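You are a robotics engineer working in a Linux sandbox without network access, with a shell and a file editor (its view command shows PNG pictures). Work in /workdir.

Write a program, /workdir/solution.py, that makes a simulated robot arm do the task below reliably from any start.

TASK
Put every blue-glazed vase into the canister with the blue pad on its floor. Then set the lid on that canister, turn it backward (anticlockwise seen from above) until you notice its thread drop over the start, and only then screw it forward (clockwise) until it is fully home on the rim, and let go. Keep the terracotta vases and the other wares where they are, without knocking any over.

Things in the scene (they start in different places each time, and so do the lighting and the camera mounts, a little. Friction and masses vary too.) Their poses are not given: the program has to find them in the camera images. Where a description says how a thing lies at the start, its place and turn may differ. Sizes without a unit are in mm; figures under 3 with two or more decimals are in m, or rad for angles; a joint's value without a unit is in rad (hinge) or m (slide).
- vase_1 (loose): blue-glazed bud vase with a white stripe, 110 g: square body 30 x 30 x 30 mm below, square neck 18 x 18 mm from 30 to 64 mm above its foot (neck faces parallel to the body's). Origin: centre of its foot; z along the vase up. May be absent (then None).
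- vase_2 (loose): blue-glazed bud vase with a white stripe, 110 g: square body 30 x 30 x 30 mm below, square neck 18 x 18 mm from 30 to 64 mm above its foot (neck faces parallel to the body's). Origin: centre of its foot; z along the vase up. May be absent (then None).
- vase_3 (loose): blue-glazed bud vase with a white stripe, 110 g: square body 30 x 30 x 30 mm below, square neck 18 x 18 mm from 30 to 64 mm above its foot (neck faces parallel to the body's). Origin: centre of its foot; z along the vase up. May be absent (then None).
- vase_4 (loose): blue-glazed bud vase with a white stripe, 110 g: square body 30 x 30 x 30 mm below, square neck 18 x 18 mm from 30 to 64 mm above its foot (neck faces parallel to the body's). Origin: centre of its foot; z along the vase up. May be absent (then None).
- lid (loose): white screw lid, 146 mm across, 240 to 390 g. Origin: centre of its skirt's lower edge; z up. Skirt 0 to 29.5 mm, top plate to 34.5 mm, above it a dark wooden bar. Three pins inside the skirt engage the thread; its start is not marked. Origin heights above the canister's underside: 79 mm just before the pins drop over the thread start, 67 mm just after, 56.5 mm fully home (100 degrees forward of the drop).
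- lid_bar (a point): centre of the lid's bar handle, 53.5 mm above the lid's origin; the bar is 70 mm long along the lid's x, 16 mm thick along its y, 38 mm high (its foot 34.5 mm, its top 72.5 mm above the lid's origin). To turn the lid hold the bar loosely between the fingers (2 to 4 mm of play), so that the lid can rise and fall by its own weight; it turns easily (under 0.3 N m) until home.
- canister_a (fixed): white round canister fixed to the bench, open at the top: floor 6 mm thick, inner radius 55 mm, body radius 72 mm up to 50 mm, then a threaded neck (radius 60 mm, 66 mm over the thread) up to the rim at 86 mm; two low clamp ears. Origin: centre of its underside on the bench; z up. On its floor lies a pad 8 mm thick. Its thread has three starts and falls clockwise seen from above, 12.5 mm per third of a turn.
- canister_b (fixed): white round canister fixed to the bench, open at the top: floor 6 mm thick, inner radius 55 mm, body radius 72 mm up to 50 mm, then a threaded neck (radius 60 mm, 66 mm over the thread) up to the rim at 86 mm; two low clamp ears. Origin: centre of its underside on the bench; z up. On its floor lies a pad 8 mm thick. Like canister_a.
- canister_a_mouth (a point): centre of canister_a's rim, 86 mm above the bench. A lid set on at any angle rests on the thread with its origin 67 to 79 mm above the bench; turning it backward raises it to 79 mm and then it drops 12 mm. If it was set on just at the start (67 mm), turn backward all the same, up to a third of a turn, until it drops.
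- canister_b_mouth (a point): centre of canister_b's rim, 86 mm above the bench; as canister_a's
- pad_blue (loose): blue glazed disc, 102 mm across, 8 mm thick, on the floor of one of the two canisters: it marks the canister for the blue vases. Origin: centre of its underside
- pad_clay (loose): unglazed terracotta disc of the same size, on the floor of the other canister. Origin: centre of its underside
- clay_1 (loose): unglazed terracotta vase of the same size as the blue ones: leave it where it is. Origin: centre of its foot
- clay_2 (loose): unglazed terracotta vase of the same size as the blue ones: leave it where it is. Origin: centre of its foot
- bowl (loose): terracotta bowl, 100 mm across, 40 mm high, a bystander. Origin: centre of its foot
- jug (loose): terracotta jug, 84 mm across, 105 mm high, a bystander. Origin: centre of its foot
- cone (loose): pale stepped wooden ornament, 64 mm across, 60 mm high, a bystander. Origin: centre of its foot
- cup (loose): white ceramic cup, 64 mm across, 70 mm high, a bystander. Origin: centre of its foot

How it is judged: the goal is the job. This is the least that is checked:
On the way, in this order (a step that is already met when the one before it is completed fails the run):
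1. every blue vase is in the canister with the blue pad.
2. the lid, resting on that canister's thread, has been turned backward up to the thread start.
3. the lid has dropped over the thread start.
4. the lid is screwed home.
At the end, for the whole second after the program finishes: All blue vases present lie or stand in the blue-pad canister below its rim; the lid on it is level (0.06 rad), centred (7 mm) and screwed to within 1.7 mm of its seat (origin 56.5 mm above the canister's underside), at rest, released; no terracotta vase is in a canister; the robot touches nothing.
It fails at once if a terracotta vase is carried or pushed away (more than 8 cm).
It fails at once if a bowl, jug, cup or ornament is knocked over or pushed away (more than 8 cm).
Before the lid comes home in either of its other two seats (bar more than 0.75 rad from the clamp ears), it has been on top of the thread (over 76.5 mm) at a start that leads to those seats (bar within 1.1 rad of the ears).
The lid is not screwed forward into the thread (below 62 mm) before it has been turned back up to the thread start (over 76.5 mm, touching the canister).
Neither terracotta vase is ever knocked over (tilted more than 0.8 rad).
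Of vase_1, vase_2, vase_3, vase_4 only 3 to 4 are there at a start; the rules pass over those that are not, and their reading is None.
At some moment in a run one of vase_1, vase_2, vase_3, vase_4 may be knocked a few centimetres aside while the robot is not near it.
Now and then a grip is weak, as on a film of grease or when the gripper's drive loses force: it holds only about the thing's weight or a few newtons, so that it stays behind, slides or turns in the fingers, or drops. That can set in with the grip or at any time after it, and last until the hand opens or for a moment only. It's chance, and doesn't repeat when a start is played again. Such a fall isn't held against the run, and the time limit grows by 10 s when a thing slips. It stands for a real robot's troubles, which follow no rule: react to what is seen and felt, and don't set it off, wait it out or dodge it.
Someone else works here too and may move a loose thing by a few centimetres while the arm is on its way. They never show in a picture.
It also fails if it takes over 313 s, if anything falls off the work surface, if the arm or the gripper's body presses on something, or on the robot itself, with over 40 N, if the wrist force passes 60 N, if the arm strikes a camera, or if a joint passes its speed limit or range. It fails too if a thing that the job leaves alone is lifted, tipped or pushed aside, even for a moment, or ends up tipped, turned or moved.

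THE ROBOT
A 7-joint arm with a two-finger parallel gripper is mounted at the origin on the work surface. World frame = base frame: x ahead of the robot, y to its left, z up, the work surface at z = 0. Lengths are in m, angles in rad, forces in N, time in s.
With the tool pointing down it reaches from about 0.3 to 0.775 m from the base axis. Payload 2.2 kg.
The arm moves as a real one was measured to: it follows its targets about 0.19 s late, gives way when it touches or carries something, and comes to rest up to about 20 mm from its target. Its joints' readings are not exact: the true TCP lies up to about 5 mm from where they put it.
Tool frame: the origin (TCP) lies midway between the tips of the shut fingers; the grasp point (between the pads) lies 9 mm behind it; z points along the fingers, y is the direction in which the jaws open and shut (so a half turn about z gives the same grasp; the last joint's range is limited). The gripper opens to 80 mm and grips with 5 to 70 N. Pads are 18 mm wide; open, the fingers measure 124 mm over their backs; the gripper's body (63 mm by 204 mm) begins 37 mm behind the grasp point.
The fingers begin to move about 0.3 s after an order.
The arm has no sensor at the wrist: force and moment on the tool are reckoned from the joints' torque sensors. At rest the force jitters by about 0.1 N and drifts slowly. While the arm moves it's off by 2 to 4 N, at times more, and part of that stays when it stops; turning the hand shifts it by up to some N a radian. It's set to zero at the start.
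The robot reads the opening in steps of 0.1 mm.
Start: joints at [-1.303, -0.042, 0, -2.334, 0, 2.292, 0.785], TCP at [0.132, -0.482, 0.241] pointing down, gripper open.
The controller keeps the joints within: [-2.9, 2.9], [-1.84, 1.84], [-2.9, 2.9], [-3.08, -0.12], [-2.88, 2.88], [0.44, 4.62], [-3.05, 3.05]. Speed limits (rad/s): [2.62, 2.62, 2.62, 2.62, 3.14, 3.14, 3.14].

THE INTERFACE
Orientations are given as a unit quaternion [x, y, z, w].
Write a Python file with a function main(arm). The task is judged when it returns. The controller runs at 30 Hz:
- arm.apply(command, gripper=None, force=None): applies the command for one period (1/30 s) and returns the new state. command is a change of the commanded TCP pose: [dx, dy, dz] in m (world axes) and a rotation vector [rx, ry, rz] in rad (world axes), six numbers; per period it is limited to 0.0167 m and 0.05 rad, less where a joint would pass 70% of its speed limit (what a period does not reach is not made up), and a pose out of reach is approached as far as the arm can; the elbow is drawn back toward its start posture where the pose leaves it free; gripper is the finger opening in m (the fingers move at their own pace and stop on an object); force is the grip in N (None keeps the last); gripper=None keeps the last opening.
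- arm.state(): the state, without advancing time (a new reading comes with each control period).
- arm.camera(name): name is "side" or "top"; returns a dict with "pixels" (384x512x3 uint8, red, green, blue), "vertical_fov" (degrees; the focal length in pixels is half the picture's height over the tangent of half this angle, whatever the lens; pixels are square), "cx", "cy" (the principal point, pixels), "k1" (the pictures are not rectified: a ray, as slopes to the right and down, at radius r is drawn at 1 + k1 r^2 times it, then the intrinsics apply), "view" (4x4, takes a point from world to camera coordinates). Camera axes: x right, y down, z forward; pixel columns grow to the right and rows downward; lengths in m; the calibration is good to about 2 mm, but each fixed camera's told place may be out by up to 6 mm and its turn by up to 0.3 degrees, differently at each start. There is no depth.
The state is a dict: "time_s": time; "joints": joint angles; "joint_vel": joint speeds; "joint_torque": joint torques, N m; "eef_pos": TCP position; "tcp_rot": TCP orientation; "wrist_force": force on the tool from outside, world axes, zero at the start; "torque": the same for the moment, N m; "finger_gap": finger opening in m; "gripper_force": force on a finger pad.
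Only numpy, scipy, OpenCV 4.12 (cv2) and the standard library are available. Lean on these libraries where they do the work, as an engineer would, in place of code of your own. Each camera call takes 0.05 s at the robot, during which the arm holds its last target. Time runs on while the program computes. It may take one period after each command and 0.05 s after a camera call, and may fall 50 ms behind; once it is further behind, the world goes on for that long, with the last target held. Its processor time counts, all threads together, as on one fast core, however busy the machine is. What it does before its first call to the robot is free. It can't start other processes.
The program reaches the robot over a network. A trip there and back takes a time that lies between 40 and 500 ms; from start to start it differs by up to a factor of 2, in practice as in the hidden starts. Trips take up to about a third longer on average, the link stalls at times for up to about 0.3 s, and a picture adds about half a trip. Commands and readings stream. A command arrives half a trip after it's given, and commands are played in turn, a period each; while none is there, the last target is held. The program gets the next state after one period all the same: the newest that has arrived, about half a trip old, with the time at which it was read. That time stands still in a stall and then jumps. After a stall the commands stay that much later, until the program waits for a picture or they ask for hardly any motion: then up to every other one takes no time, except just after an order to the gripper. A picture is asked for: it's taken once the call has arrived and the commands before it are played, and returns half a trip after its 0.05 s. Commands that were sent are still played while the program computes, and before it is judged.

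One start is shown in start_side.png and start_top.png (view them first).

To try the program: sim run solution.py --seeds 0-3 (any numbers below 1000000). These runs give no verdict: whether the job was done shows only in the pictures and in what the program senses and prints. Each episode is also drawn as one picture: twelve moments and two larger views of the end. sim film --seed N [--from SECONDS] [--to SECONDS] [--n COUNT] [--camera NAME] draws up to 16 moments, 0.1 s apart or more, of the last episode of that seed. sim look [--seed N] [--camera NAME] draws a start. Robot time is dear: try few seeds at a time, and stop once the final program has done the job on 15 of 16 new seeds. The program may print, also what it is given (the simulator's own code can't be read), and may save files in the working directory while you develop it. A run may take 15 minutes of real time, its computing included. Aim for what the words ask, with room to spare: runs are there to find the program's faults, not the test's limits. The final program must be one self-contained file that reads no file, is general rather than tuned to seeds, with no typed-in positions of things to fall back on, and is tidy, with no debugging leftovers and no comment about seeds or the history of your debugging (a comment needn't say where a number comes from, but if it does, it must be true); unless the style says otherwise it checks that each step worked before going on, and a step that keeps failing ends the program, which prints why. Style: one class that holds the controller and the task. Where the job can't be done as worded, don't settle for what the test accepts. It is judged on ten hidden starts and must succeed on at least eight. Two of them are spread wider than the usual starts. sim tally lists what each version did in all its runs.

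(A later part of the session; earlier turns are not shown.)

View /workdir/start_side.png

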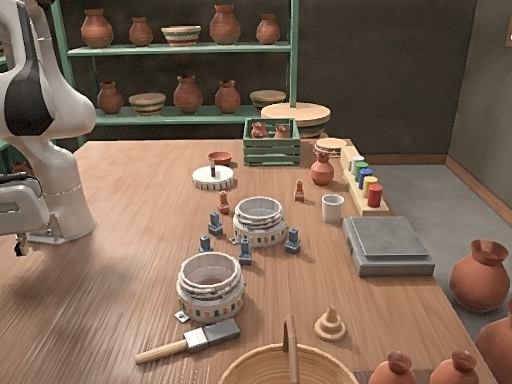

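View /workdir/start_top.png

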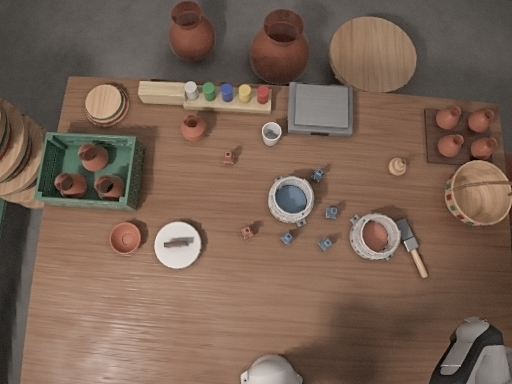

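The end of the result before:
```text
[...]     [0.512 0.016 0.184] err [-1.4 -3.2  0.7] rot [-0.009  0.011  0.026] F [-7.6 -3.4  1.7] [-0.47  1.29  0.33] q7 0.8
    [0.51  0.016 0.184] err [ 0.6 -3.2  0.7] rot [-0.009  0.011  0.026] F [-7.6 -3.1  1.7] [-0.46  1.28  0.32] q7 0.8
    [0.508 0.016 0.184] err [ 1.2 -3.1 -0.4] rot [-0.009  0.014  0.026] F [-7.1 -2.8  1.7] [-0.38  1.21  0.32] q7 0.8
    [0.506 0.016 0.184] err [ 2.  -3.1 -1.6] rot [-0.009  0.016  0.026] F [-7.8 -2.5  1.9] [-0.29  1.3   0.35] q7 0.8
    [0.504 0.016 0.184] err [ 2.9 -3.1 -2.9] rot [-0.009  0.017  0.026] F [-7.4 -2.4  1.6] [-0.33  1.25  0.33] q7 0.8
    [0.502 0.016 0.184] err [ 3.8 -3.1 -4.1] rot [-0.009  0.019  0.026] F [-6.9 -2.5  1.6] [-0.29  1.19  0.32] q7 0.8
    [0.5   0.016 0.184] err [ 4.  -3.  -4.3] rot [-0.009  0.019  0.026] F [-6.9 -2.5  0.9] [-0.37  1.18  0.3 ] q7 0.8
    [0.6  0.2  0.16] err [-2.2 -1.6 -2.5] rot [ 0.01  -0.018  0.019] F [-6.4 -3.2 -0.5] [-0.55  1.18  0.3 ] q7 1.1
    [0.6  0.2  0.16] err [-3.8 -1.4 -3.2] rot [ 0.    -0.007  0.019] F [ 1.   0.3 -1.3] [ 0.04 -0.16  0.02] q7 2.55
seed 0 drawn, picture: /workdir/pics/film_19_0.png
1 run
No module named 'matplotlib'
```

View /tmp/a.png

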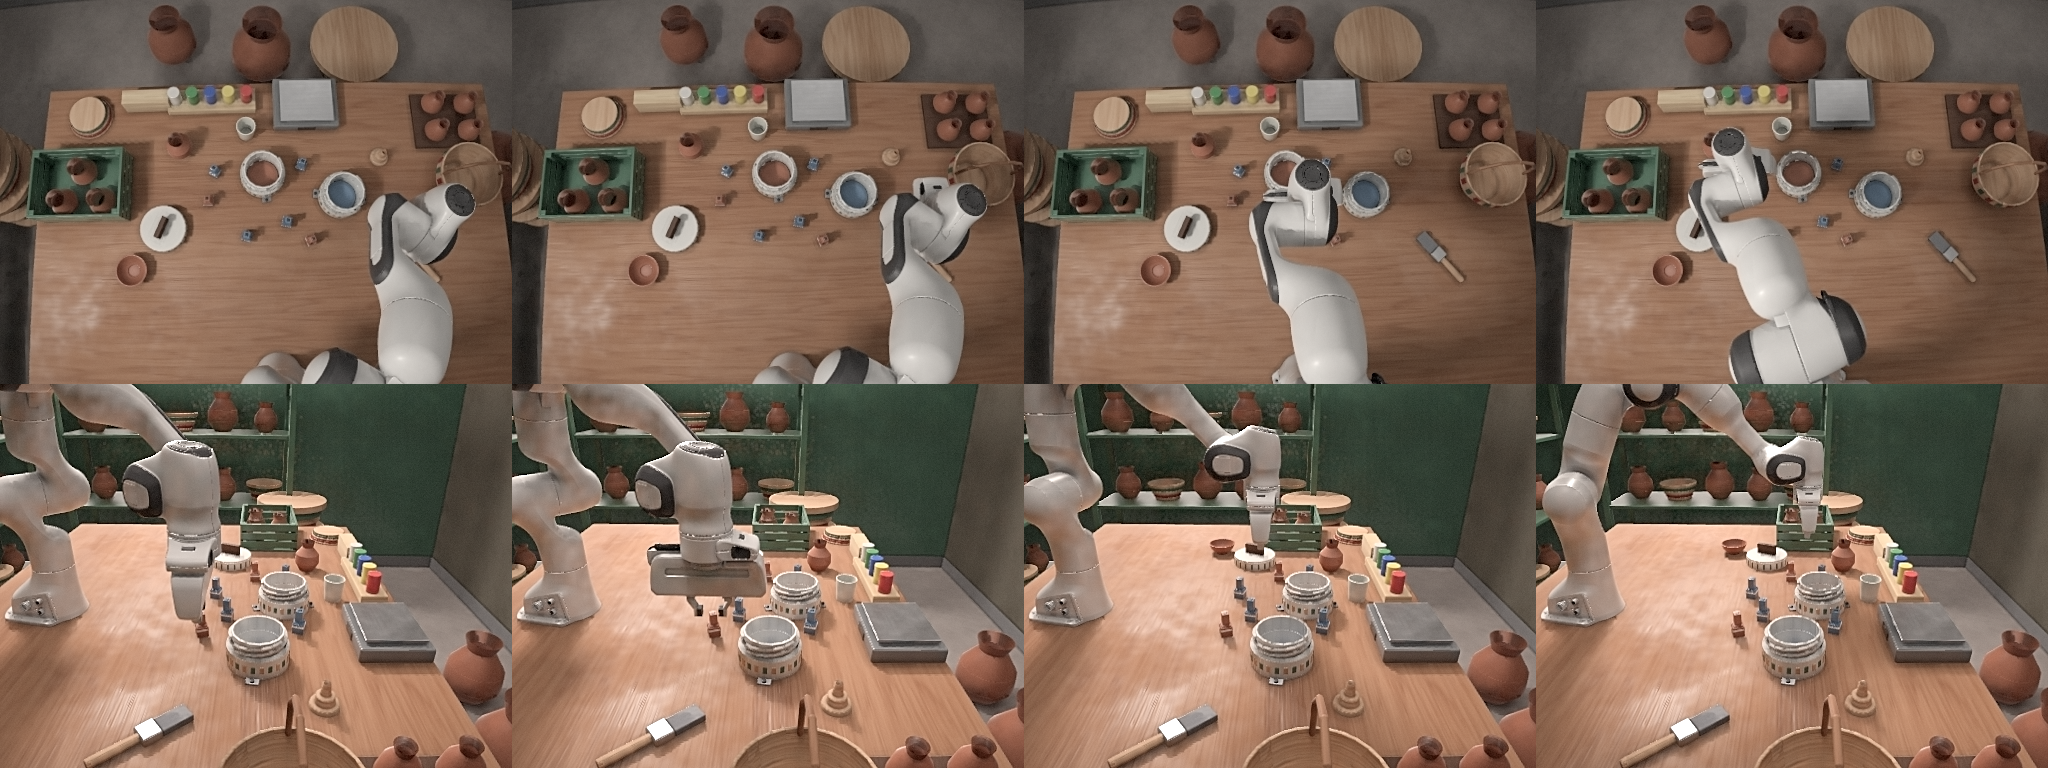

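```bash
cd /workdir; cat > dev/kin.py <<'E'
import numpy as np, cv2
from scipy.spatial.transform import Rotation as R
DH=[(0,.333,0),(0,0,-np.pi/2),(0,.316,np.pi/2),(.0825,0,np.pi/2),(-.0825,.384,-np.pi/2),(0,0,np.pi/2),(.088,0,np.pi/2)]
def fk(q,L=.107+.1124):
    T=np.eye(4); ax=[];og=[]
    for (a,d,al),t in zip(DH,q):
        ca,sa,c,s=np.cos(al),np.sin(al),np.cos(t),np.sin(t)
        T=T@np.array([[c,-s,0,a],[s*ca,c*ca,-sa,-d*sa],[s*sa,c*sa,ca,d*ca],[0,0,0,1]])
        ax.append(T[:3,2]);og.append(T[:3,3])
    p=T[:3,3]+L*T[:3,2]; ax=np.array(ax);og=np.array(og)
    return p,T[:3,:3]@R.from_euler('z',-np.pi/4).as_matrix(),np.vstack([np.cross(ax,p-og).T,ax.T])
def plot(fn,t,rows,W=1500,H=150):
    cols=[(200,0,0),(0,140,0),(0,0,220),(0,150,200),(150,0,150),(90,90,90),(200,160,0)]
    out=[]; t=np.asarray(t)
    for name,Y in rows:
        Y=np.asarray(Y,float).reshape(len(t),-1); im=np.full((H,W,3),255,np.uint8)
        lo,hi=np.nanmin(Y),np.nanmax(Y); hi+=1e-9
        X=(t-t[0])/(t[-1]-t[0])*(W-1); f=lambda y:(H-5-(y-lo)/(hi-lo)*(H-10))
        st=max(1,int((t[-1]-t[0])/25))
        for k in range(int(t[0])+1,int(t[-1])+1):
            if k%st==0:
                x=int((k-t[0])/(t[-1]-t[0])*(W-1)); cv2.line(im,(x,0),(x,H),(225,)*3); cv2.putText(im,str(k),(x,H-3),0,.35,(0,0,0))
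        if lo<0<hi: cv2.line(im,(0,int(f(0))),(W,int(f(0))),(190,)*3)
        for j in range(Y.shape[1]): cv2.polylines(im,[np.c_[X,f(Y[:,j])].astype(np.int32)],False,cols[j%7],1,cv2.LINE_AA)
        cv2.putText(im,f'{name} [{lo:.4g},{hi:.4g}]',(3,13),0,.45,(0,0,0)); im[-1]=0; out.append(im)
    cv2.imwrite(fn,np.vstack(out))
E
python3 - <<'E'
import sys; sys.path.insert(0,'dev')
from kin import *; import pickle
log,pics=pickle.load(open('data/dyn_0.pkl','rb'))
for i in (0,500,1400):
    s=log[i][0]; p,M,J=fk(s['joints']); print(p-s['eef_pos'],(R.from_matrix(M)*R.from_quat(s['tcp_rot']).inv()).as_rotvec())
t=np.array([l[0]['time_s'] for l in log]); q=np.array([l[0]['joints'] for l in log])
print(np.unique(np.round(np.diff(t),3),return_counts=True))
E=[]
for i,(s,P,Q) in enumerate(log):
    _,P,Q=log[max(i-8,0)]
    p,M,J=fk(s['joints']); e=np.r_[P-s['eef_pos'],(R.from_quat(Q)*R.from_quat(s['tcp_rot']).inv()).as_rotvec()]
    E.append(np.linalg.pinv(J)@e)
E=np.array(E); v=np.array([l[0]['joint_vel'] for l in log])
plot('/tmp/a.png',t,[(f'j{j+1}',np.c_[np.clip(E[:,j],-.04,.04),np.clip(v[:,j],-.03,.03)]) for j in range(7)]+[('q135',q[:,[0,2,4]]),('F',[l[0]['wrist_force'] for l in log]),('T',[l[0]['torque'] for l in log])],H=130)
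E
```

View /tmp/a.png

```text
[-2.74010278e-07  9.77298516e-07 -1.99997424e-04] [ 1.58474708e-09 -5.65223635e-09  1.15669168e-06]
[-1.59002763e-06 -1.80414582e-06 -1.99985542e-04] [9.19597531e-09 1.04343367e-08 1.15662296e-06]
[ 3.39126429e-06  2.49957896e-06 -1.99955624e-04] [-1.96134901e-08 -1.44563976e-08  1.15644993e-06]
(array([0.   , 0.008, 0.017, 0.025, 0.033, 0.042, 0.05 , 0.058, 0.067,
       0.083, 0.1  , 0.125, 0.142, 0.15 , 0.175, 0.183, 0.217, 0.242,
       0.275, 0.333, 0.342, 0.358, 0.392]), array([ 56,   6,  41, 281, 792, 283,  33,   1,   1,   2,   2,   2,   1,
         1,   2,   1,   3,   1,   1,   1,   1,   1,   1]))
```

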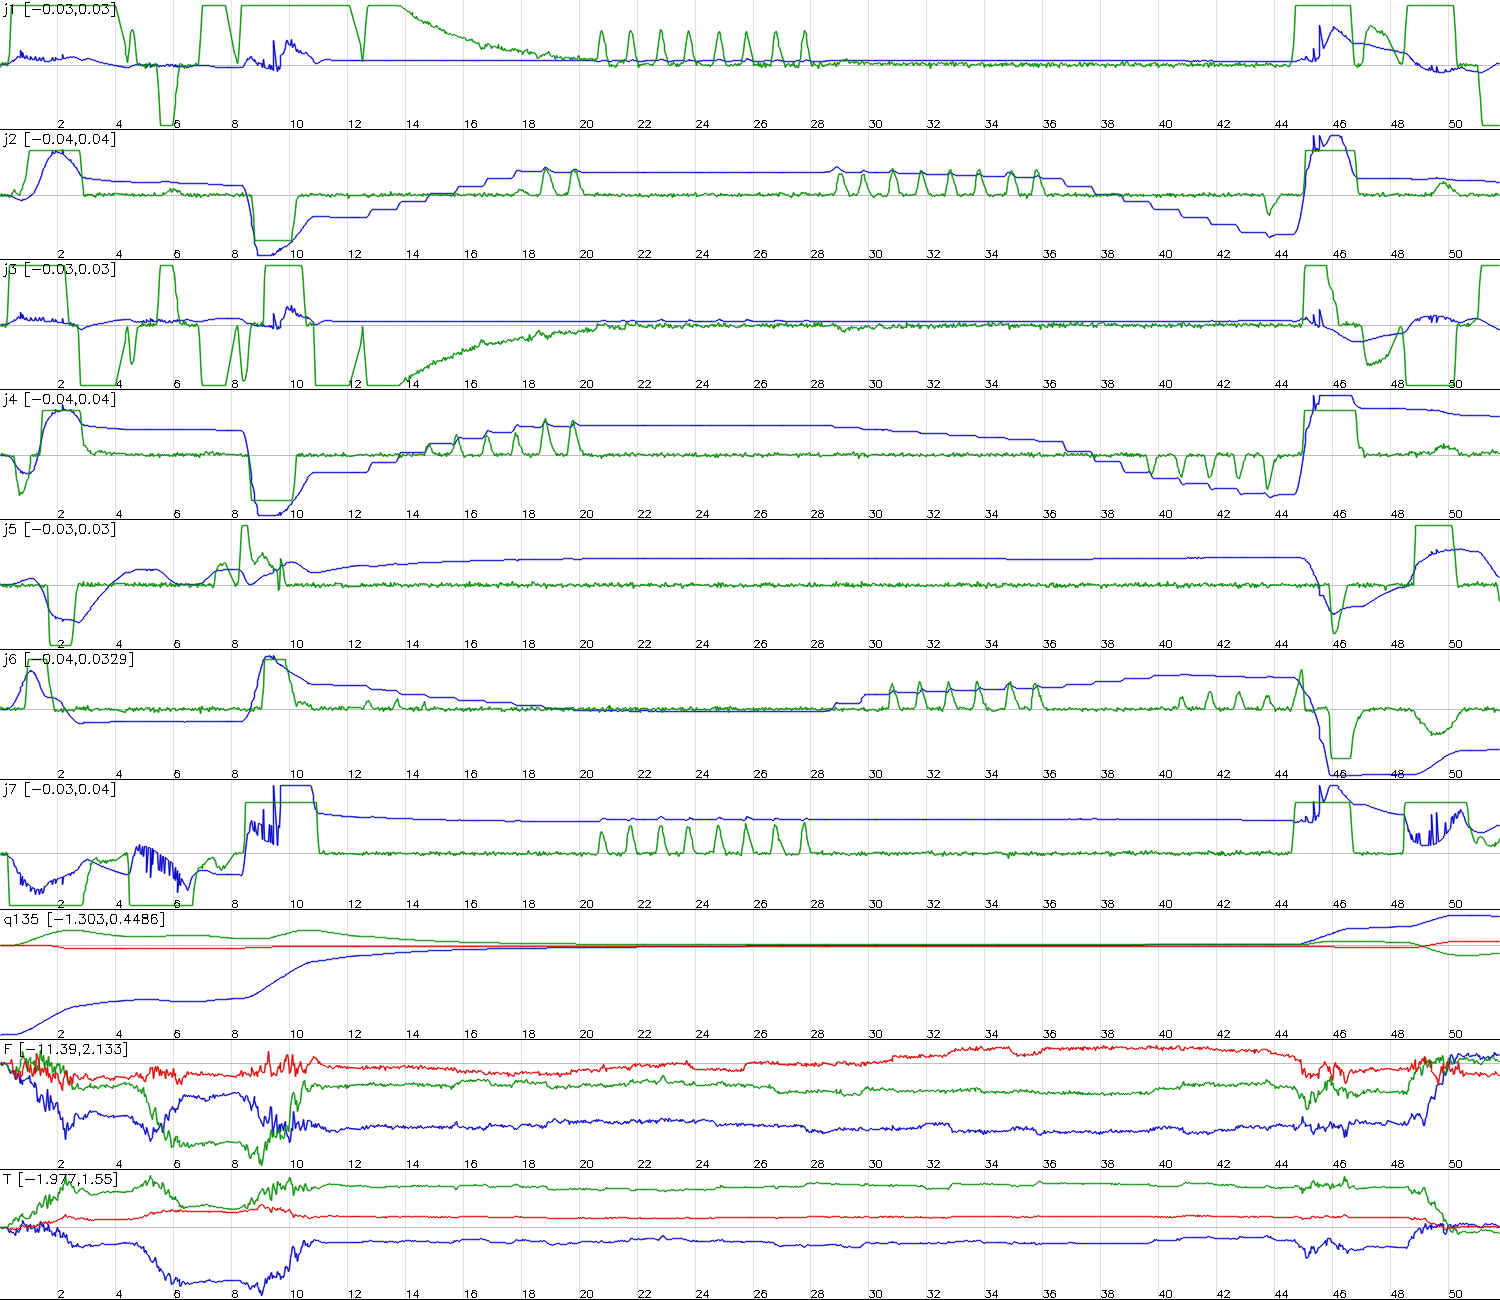

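```bash
cd /workdir; python3 - <<'E'
import sys; sys.path.insert(0,'dev')
from kin import *; import pickle
log,pics=pickle.load(open('data/dyn_0.pkl','rb'))
t=np.array([l[0]['time_s'] for l in log]); v=np.array([l[0]['joint_vel'] for l in log])
Kq=np.diag([40,30,50,25,35,25,10.])
for kx in (400,750):
  Kx=np.diag([kx]*3+[15]*3); T=[]
  for i,(s,P,Q) in enumerate(log):
    _,P,Q=log[max(i-8,0)]
    p,M,J=fk(s['joints']); e=np.r_[P-s['eef_pos'],(R.from_quat(Q)*R.from_quat(s['tcp_rot']).inv()).as_rotvec()]
    T.append((Kq+J.T@Kx@J)@np.linalg.pinv(J)@e)
  T=np.array(T)
  plot(f'/tmp/a{kx}.png',t,[(f'j{j+1}',np.c_[np.clip(T[:,j],-2.5,2.5),np.clip(v[:,j]*30,-.5,.5)]) for j in range(7)],H=170)
  for tt in (4,8,12,20,28,36.3,44.4,48,51): print(kx,tt,np.round(T[np.searchsorted(t,tt)],2))
P=np.array([l[1] for l in log]); X=np.array([l[0]['eef_pos'] for l in log])
print(np.c_[t,P*1e3,X*1e3][625:655].round(2))
print([(round(l[0]['time_s'],2),round(l[0]['finger_gap'],4)) for l in log[:60:3]])
E
```

View /tmp/a750.png

```text
400 4 [ 0.43 -0.37  0.65  1.51  0.23  0.29 -0.26]
400 8 [ 0.45 -0.65  0.71  1.63  0.32  0.34 -0.25]
400 12 [ 0.27 -1.42  0.29  0.56  0.7   0.74  0.57]
400 20 [0.38 0.06 0.41 1.72 0.92 0.6  0.55]
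400 28 [0.34 0.03 0.37 1.72 0.95 0.59 0.58]
400 36.3 [ 0.35 -0.02  0.39  1.29  0.93  0.96  0.59]
400 44.4 [ 0.33 -1.69  0.38 -0.42  0.97  0.57  0.58]
400 48 [ 0.23 -0.18 -0.2   1.33  0.18 -0.98  0.52]
400 51 [ 0.02 -0.63  0.39  1.75  1.05 -0.29  0.48]
750 4 [ 0.73 -0.92  0.98  2.45  0.28  0.7  -0.26]
750 8 [ 0.79 -1.37  1.07  2.68  0.37  0.76 -0.25]
750 12 [ 0.73 -2.05  0.76  1.08  0.78  0.85  0.57]
750 20 [ 0.95 -0.26  0.99  2.75  1.02  1.11  0.55]
750 28 [ 0.9  -0.3   0.94  2.74  1.05  1.09  0.58]
750 36.3 [ 0.92 -0.16  0.98  2.05  1.01  1.37  0.59]
750 44.4 [ 0.88 -2.24  0.95 -0.46  1.06  0.4   0.58]
750 48 [ 0.46 -0.89  0.05  2.09  0.21 -0.7   0.52]
750 51 [ 0.47 -1.52  0.81  2.81  1.12  0.12  0.48]
[[ 2.1760e+01  5.1600e+02  4.0000e+00  2.0000e+02  5.0964e+02 -4.6000e-01
   1.9978e+02]
 [ 2.1800e+01  5.1600e+02  4.0000e+00  2.0000e+02  5.0964e+02 -9.0000e-02
   1.9977e+02]
 [ 2.1830e+01  5.1600e+02  4.0000e+00  2.0000e+02  5.0964e+02  1.8000e-01
   1.9977e+02]
 [ 2.1870e+01  5.1600e+02  4.0000e+00  2.0000e+02  5.0964e+02  4.1000e-01
   1.9977e+02]
 [ 2.1900e+01  5.1600e+02  4.0000e+00  2.0000e+02  5.0964e+02  5.9000e-01
   1.9977e+02]
 [ 2.1930e+01  5.1600e+02  4.0000e+00  2.0000e+02  5.0963e+02  7.2000e-01
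   1.9976e+02]
 [ 2.1950e+01  5.1600e+02  4.0000e+00  2.0000e+02  5.0964e+02  7.5000e-01
   1.9977e+02]
 [ 2.2000e+01  5.1600e+02  4.0000e+00  2.0000e+02  5.0963e+02  8.4000e-01
   1.9976e+02]
 [ 2.2030e+01  5.1600e+02  4.0000e+00  2.0000e+02  5.0963e+02  8.5000e-01
   1.9977e+02]
 [ 2.2070e+01  5.1600e+02  4.0000e+00  2.0000e+02  5.0964e+02  8.5000e-01
   1.9977e+02]
 [ 2.2100e+01  5.1600e+02  4.0000e+00  2.0000e+02  5.0964e+02  8.3000e-01
   1.9977e+02]
 [ 2.2120e+01  5.1600e+02  4.0000e+00  2.0000e+02  5.0964e+02  8.2000e-01
   1.9978e+02]
 [ 2.2150e+01  5.1600e+02  4.0000e+00  2.0000e+02  5.0963e+02  8.2000e-01
   1.9977e+02]
 [ 2.2150e+01  5.1600e+02  4.0000e+00  2.0000e+02  5.0963e+02  8.2000e-01
   1.9977e+02]
 [ 2.2150e+01  5.1600e+02  4.0000e+00  2.0000e+02  5.0963e+02  8.2000e-01
   1.9977e+02]
 [ 2.2150e+01  5.1600e+02  4.0000e+00  2.0000e+02  5.0963e+02  8.2000e-01
   1.9977e+02]
 [ 2.2150e+01  5.1600e+02  4.0000e+00  2.0000e+02  5.0963e+02  8.2000e-01
   1.9977e+02]
 [ 2.2150e+01  5.1600e+02  4.0000e+00  2.0000e+02  5.0963e+02  8.2000e-01
   1.9977e+02]
 [ 2.2370e+01  5.1600e+02  4.0000e+00  2.0000e+02  5.0964e+02  7.5000e-01
   1.9978e+02]
 [ 2.2400e+01  5.1600e+02  4.0000e+00  2.0000e+02  5.0964e+02  7.4000e-01
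   1.9977e+02]
 [ 2.2420e+01  5.1600e+02  4.1500e+00  2.0000e+02  5.0963e+02  7.4000e-01
   1.9977e+02]
 [ 2.2470e+01  5.1600e+02  4.5200e+00  2.0000e+02  5.0964e+02  7.3000e-01
   1.9977e+02]
 [ 2.2500e+01  5.1600e+02  5.0000e+00  2.0000e+02  5.0964e+02  7.2000e-01
   1.9977e+02]
 [ 2.2530e+01  5.1600e+02  5.4800e+00  2.0000e+02  5.0964e+02  7.2000e-01
   1.9978e+02]
 [ 2.2570e+01  5.1600e+02  5.8500e+00  2.0000e+02  5.0963e+02  7.2000e-01
   1.9977e+02]
 [ 2.2600e+01  5.1600e+02  6.0000e+00  2.0000e+02  5.0964e+02  7.1000e-01
   1.9977e+02]
 [ 2.2630e+01  5.1600e+02  6.0000e+00  2.0000e+02  5.0964e+02  7.1000e-01
   1.9977e+02]
 [ 2.2670e+01  5.1600e+02  6.0000e+00  2.0000e+02  5.0964e+02  7.6000e-01
   1.9977e+02]
 [ 2.2700e+01  5.1600e+02  6.0000e+00  2.0000e+02  5.0964e+02  8.3000e-01
   1.9978e+02]
 [ 2.2730e+01  5.1600e+02  6.0000e+00  2.0000e+02  5.0964e+02  9.7000e-01
   1.9978e+02]]
[(0.0, 0.0805), (0.1, 0.0805), (0.21, 0.0805), (0.27, 0.0805), (0.4, 0.0771), (0.5, 0.0681), (0.6, 0.0582), (0.71, 0.0474), (0.79, 0.039), (0.9, 0.0312), (1.01, 0.0301), (1.11, 0.03), (1.21, 0.03), (1.31, 0.03), (1.41, 0.03), (1.5, 0.03), (1.61, 0.03), (1.71, 0.03), (1.8, 0.03), (1.91, 0.03)]
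```

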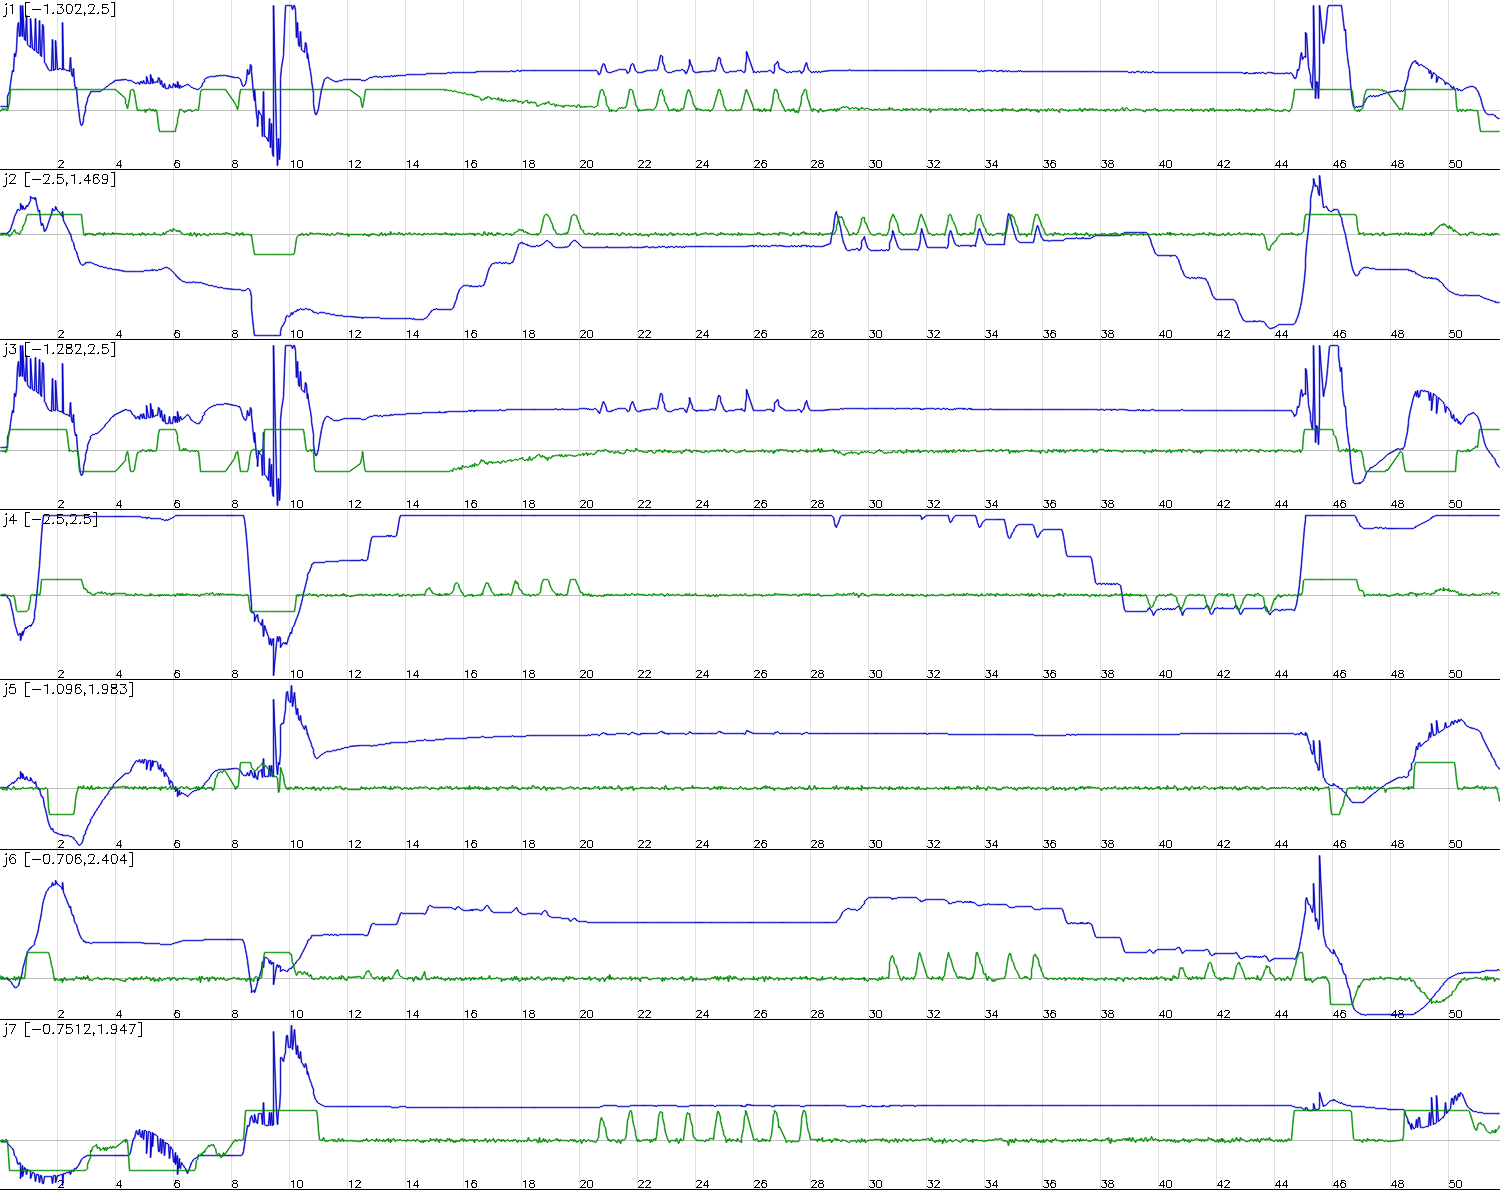

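```bash
cd /workdir; python3 - <<'E'
import pickle,cv2,numpy as np
rows=[]
for i in (4,7,14,13):
    d=pickle.load(open(f'data/cap_{i}.pkl','rb')); r=[]
    for n,sl in (('top',np.s_[120:270,140:420]),('side',np.s_[150:300,180:350])):
        im=d[n]['pixels'][sl].astype(np.float32)
        b=(im[...,2]-im[...,0])/(im.sum(2)/3+10)
        g=np.clip(128+b*200,0,255).astype(np.uint8)
        r+= [im[...,::-1].astype(np.uint8),cv2.cvtColor(g,cv2.COLOR_GRAY2BGR)]
    rows.append(np.hstack(r))
cv2.imwrite('/tmp/a.png',cv2.resize(np.vstack(rows),None,fx=2.2,fy=2.2,interpolation=cv2.INTER_NEAREST))
E
```

View /tmp/a.png

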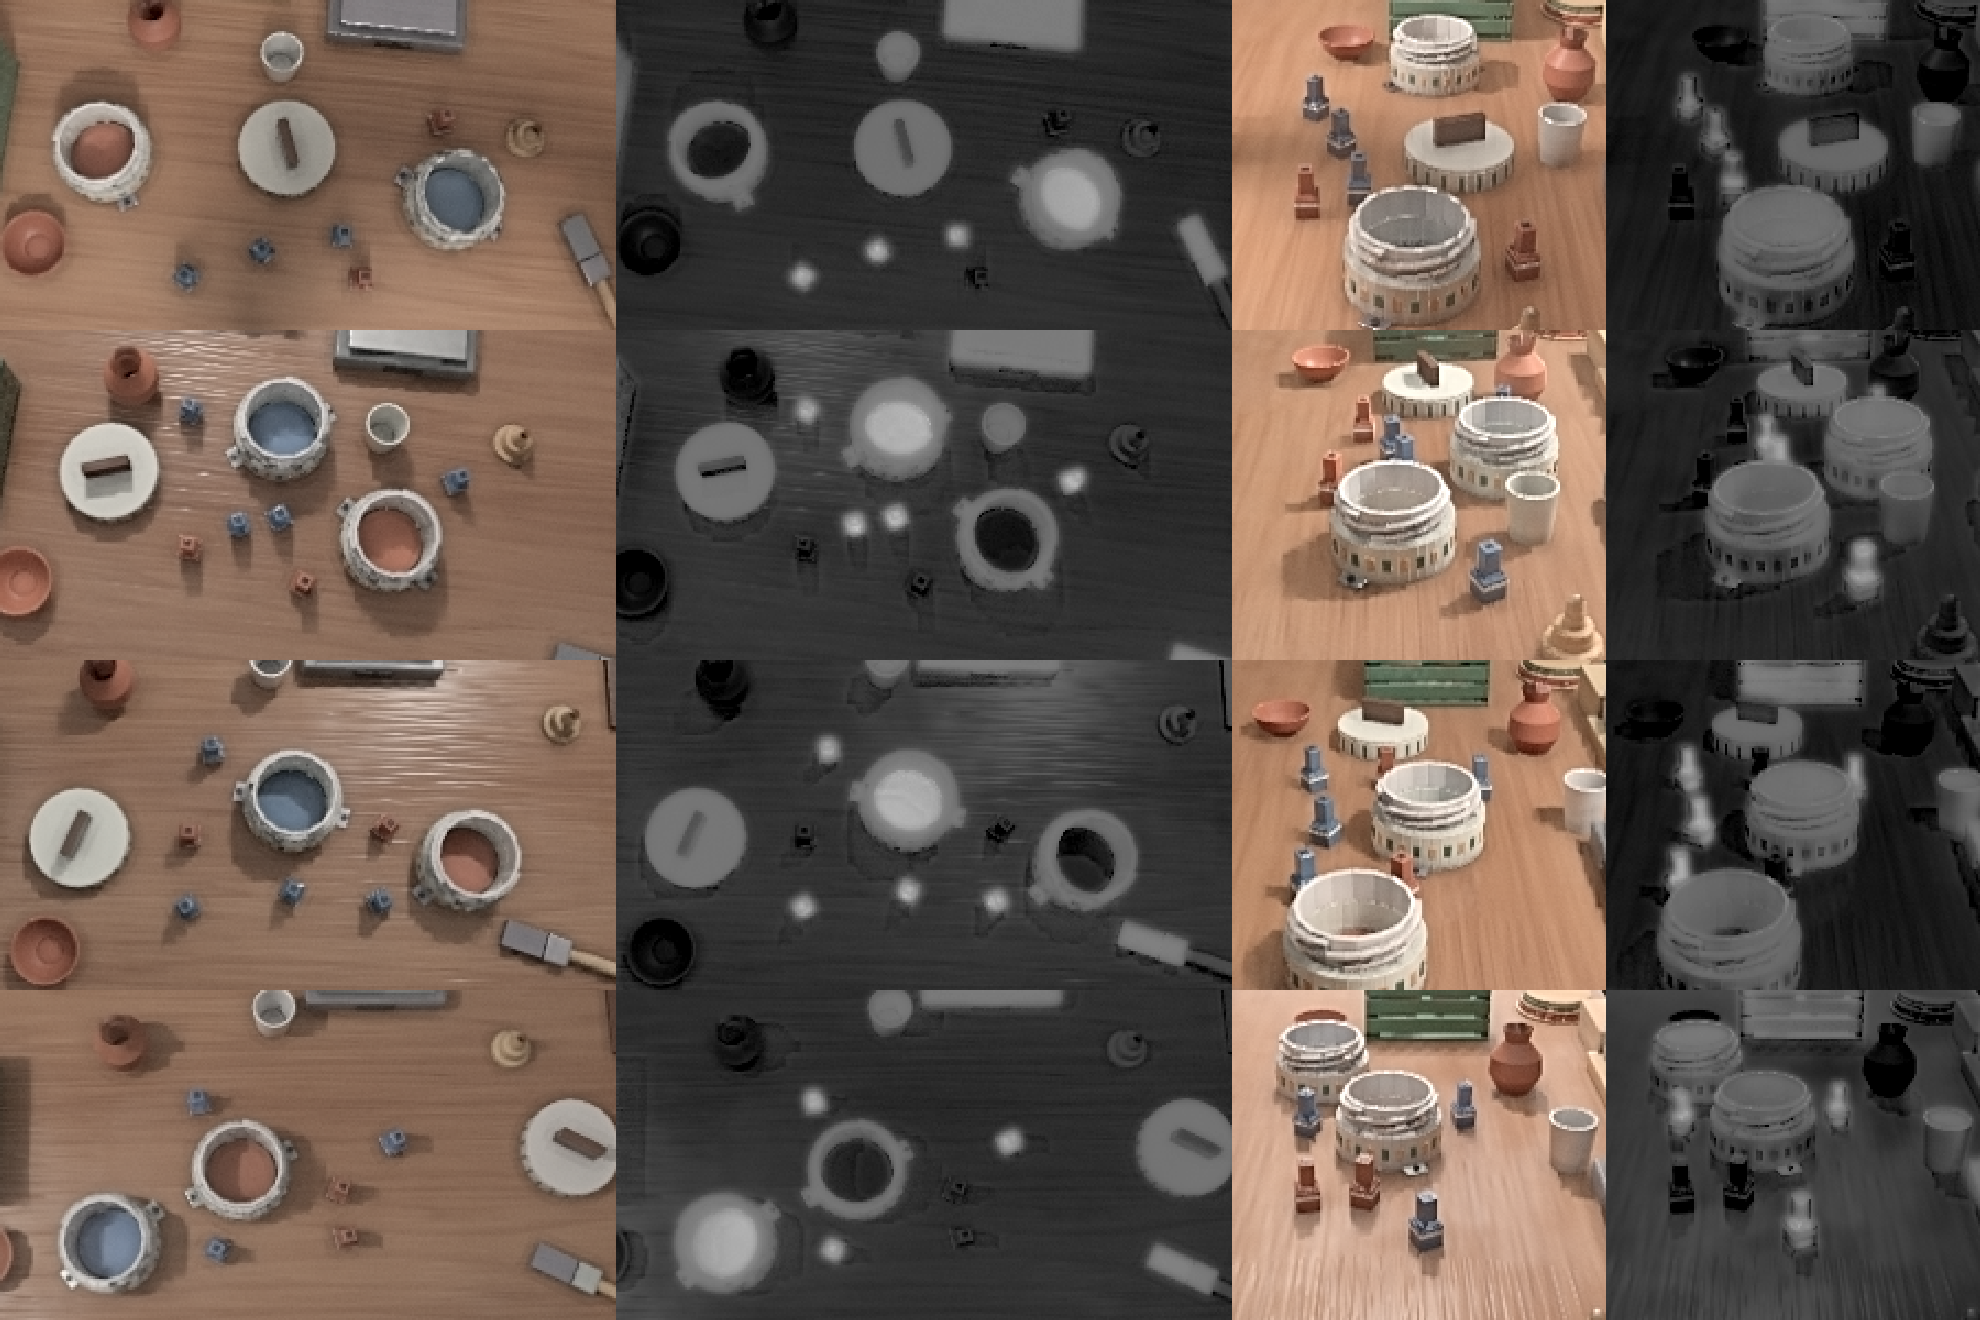

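```bash
cd /workdir; cat > dev/vis0.py <<'E'
import numpy as np, cv2, pickle
class Cam:
    def __init__(s,c):
        s.im=c['pixels'].astype(np.float32); V=np.array(c['view']); s.R=V[:3,:3]; s.t=V[:3,3]; s.o=-s.R.T@s.t
        s.f=192/np.tan(np.radians(c['vertical_fov'])/2); s.c=np.array([c['cx'],c['cy']]); s.k=c['k1']
        s.b=(s.im[...,2]-s.im[...,0])/(s.im.mean(2)+10)
    def proj(s,P):
        q=P@s.R.T+s.t; n=q[...,:2]/q[...,2:]; return s.c+s.f*n*(1+s.k*(n*n).sum(-1,keepdims=True))
    def back(s,uv,z):
        d=(np.asarray(uv)-s.c)/s.f; n=d
        for _ in range(6): n=d/(1+s.k*(n*n).sum(-1,keepdims=True))
        r=np.concatenate([n,np.ones_like(n[...,:1])],-1)@s.R
        return s.o+r*((z-s.o[2])/r[...,2:])
E
python3 - <<'E'
import sys; sys.path.insert(0,'dev')
from vis0 import *
T=[]
for i in range(16):
    d=pickle.load(open(f'data/cap_{i}.pkl','rb')); t,s=Cam(d['top']),Cam(d['side'])
    n,l,st,ce=cv2.connectedComponentsWithStats((t.b>.1).astype(np.uint8))
    out=[]
    for k in range(1,n):
        p=t.back(ce[k],.03)
        if st[k,4]>8 and .2<p[0]<.8 and abs(p[1])<.5:
            out.append((p[:2].round(3).tolist(),int(st[k,4]),round(float(np.percentile(t.b[l==k],80)),2)))
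            if st[k,4]<150:
                a=[]
                for c in (t,s):
                    u=c.proj(p).round().astype(int); w=12 if c is t else 20
                    a.append(cv2.resize(c.im[u[1]-w:u[1]+w,u[0]-w:u[0]+w,::-1].astype(np.uint8),(160,160),interpolation=cv2.INTER_CUBIC))
                T.append(np.vstack(a))
    print(i,out)
cv2.imwrite('/tmp/a.png',np.vstack([np.hstack(T[j*12:j*12+12]) for j in range(4)]))
E
```

View /tmp/a.png

```text
0 [([0.666, -0.094], 44, 0.23), ([0.651, 0.189], 29, 0.18), ([0.563, -0.222], 578, 0.26), ([0.477, -0.039], 36, 0.21), ([0.436, 0.088], 35, 0.2)]
1 [([0.585, -0.329], 463, 0.25), ([0.569, 0.251], 35, 0.2), ([0.481, 0.097], 32, 0.18), ([0.472, 0.01], 34, 0.19), ([0.43, -0.056], 24, 0.14)]
2 [([0.629, -0.183], 39, 0.22), ([0.627, 0.16], 28, 0.18), ([0.546, -0.188], 38, 0.19), ([0.433, -0.294], 565, 0.29), ([0.416, -0.127], 44, 0.23)]
3 [([0.695, -0.138], 36, 0.2), ([0.681, 0.18], 24, 0.15), ([0.598, 0.024], 613, 0.26), ([0.572, -0.188], 41, 0.21), ([0.442, -0.002], 26, 0.17)]
4 [([0.546, -0.224], 538, 0.19), ([0.474, -0.055], 17, 0.16), ([0.44, 0.059], 27, 0.2), ([0.393, 0.163], 27, 0.18)]
5 [([0.655, 0.155], 42, 0.22), ([0.546, 0.273], 669, 0.32), ([0.501, -0.219], 51, 0.26), ([0.496, -0.075], 38, 0.21), ([0.446, -0.002], 47, 0.23)]
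6 [([0.532, 0.029], 581, 0.2), ([0.567, -0.102], 11, 0.12), ([0.46, 0.209], 17, 0.15)]
7 [([0.683, 0.195], 30, 0.18), ([0.672, 0.055], 566, 0.25), ([0.62, -0.211], 47, 0.25), ([0.534, 0.045], 46, 0.25), ([0.517, 0.104], 42, 0.24)]
8 [([0.684, -0.083], 34, 0.17), ([0.558, -0.017], 639, 0.24), ([0.435, 0.066], 14, 0.15), ([0.399, -0.157], 36, 0.21)]
9 [([0.697, 0.004], 518, 0.26), ([0.593, -0.139], 30, 0.17), ([0.557, 0.143], 32, 0.15), ([0.497, 0.04], 26, 0.18), ([0.436, -0.172], 35, 0.19)]
10 [([0.477, -0.215], 19, 0.14), ([0.42, -0.34], 492, 0.18), ([0.435, 0.12], 15, 0.13)]
11 [([0.644, -0.23], 27, 0.18), ([0.465, 0.245], 666, 0.27), ([0.489, -0.084], 32, 0.21), ([0.433, 0.044], 29, 0.19)]
12 [([0.601, -0.279], 17, 0.16), ([0.516, -0.074], 39, 0.24), ([0.424, -0.19], 655, 0.25), ([0.448, 0.221], 38, 0.21), ([0.406, 0.13], 38, 0.22)]
13 [([0.645, 0.157], 33, 0.17), ([0.579, -0.134], 32, 0.18), ([0.433, 0.285], 647, 0.22), ([0.421, 0.13], 24, 0.18)]
14 [([0.659, 0.131], 26, 0.17), ([0.584, 0.009], 649, 0.25), ([0.446, 0.008], 38, 0.22), ([0.436, -0.121], 36, 0.22), ([0.419, 0.16], 29, 0.2)]
15 [([0.658, 0.03], 454, 0.19)]
```

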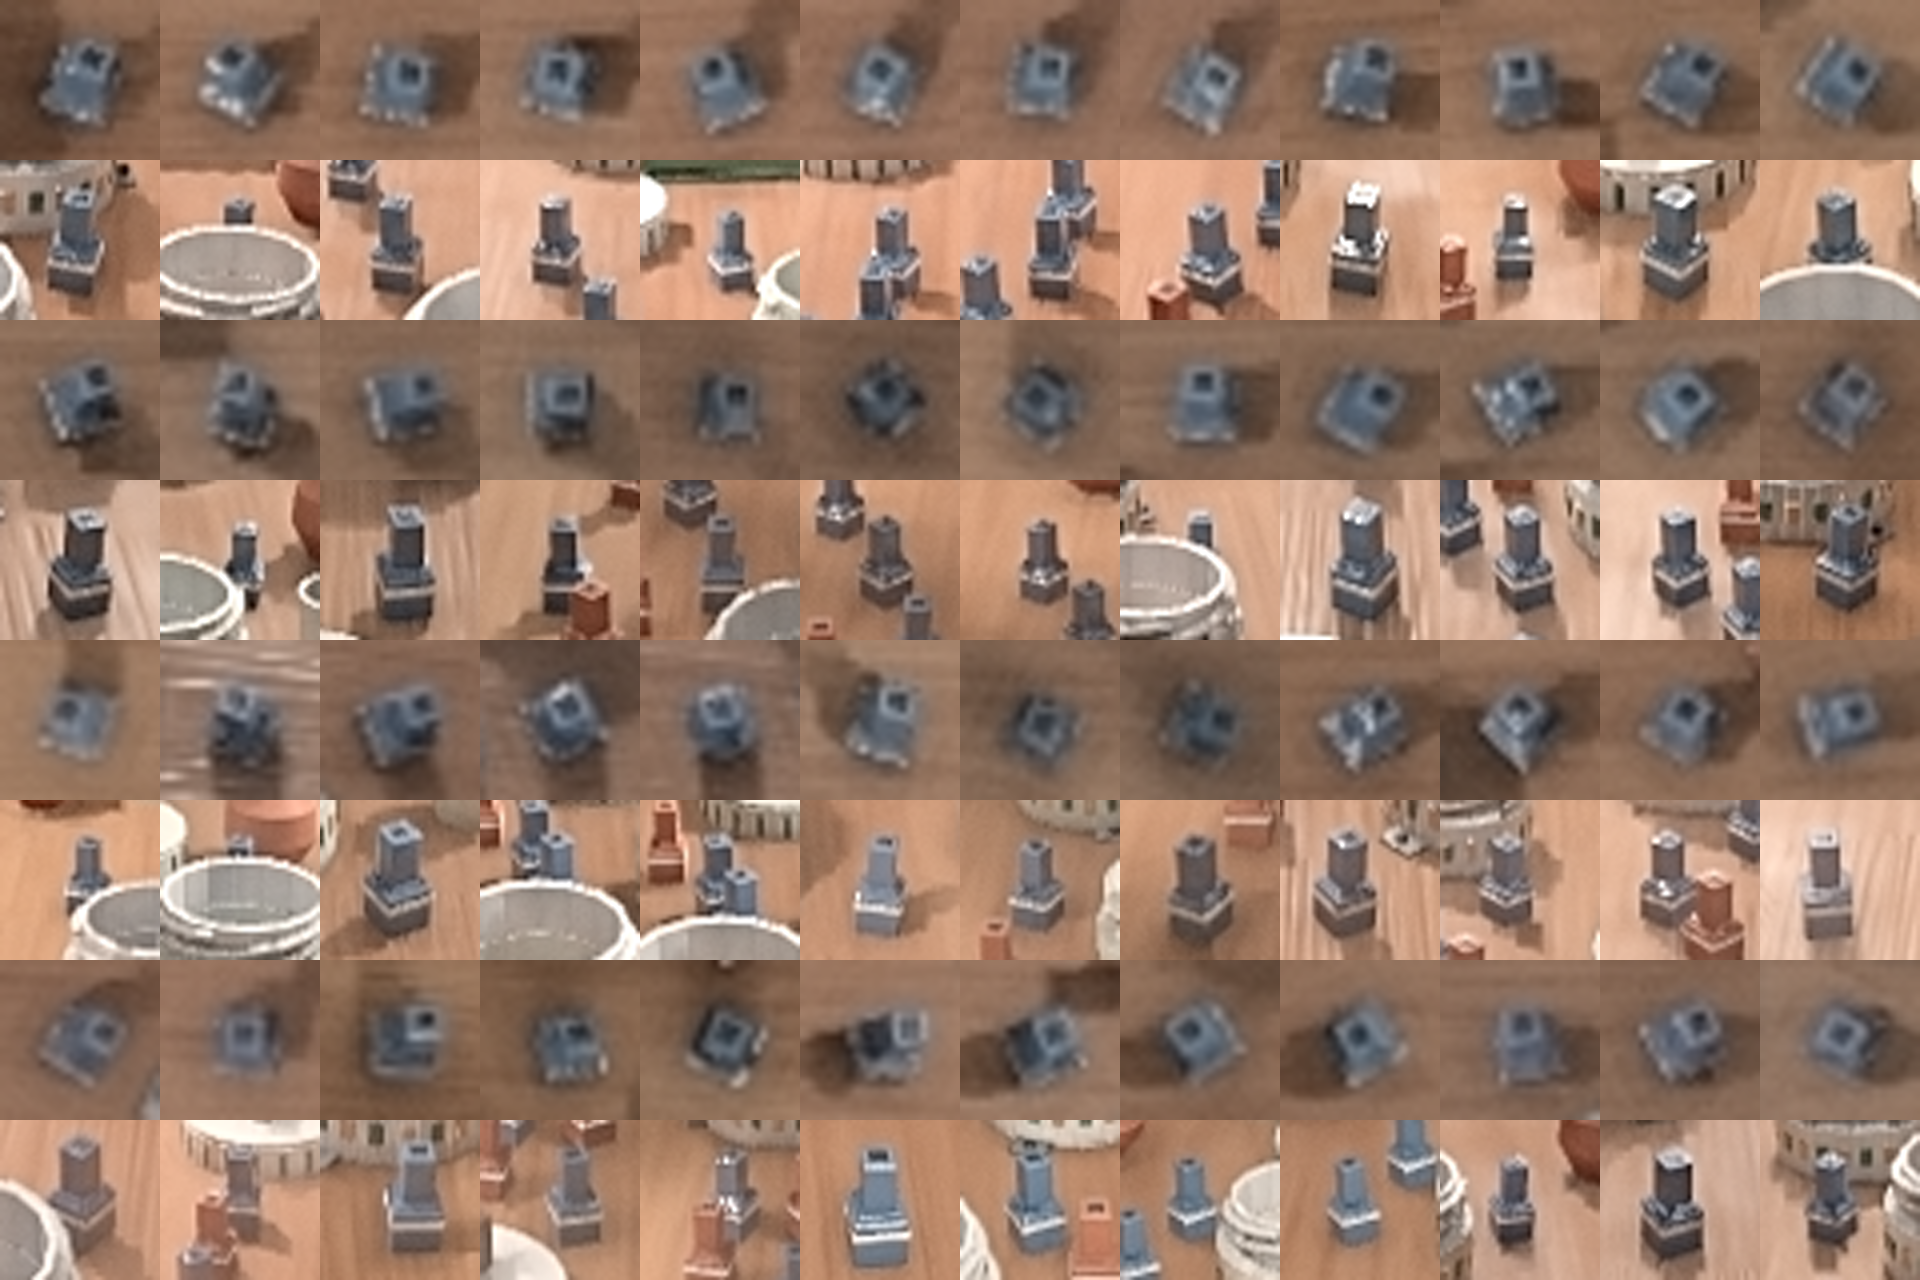

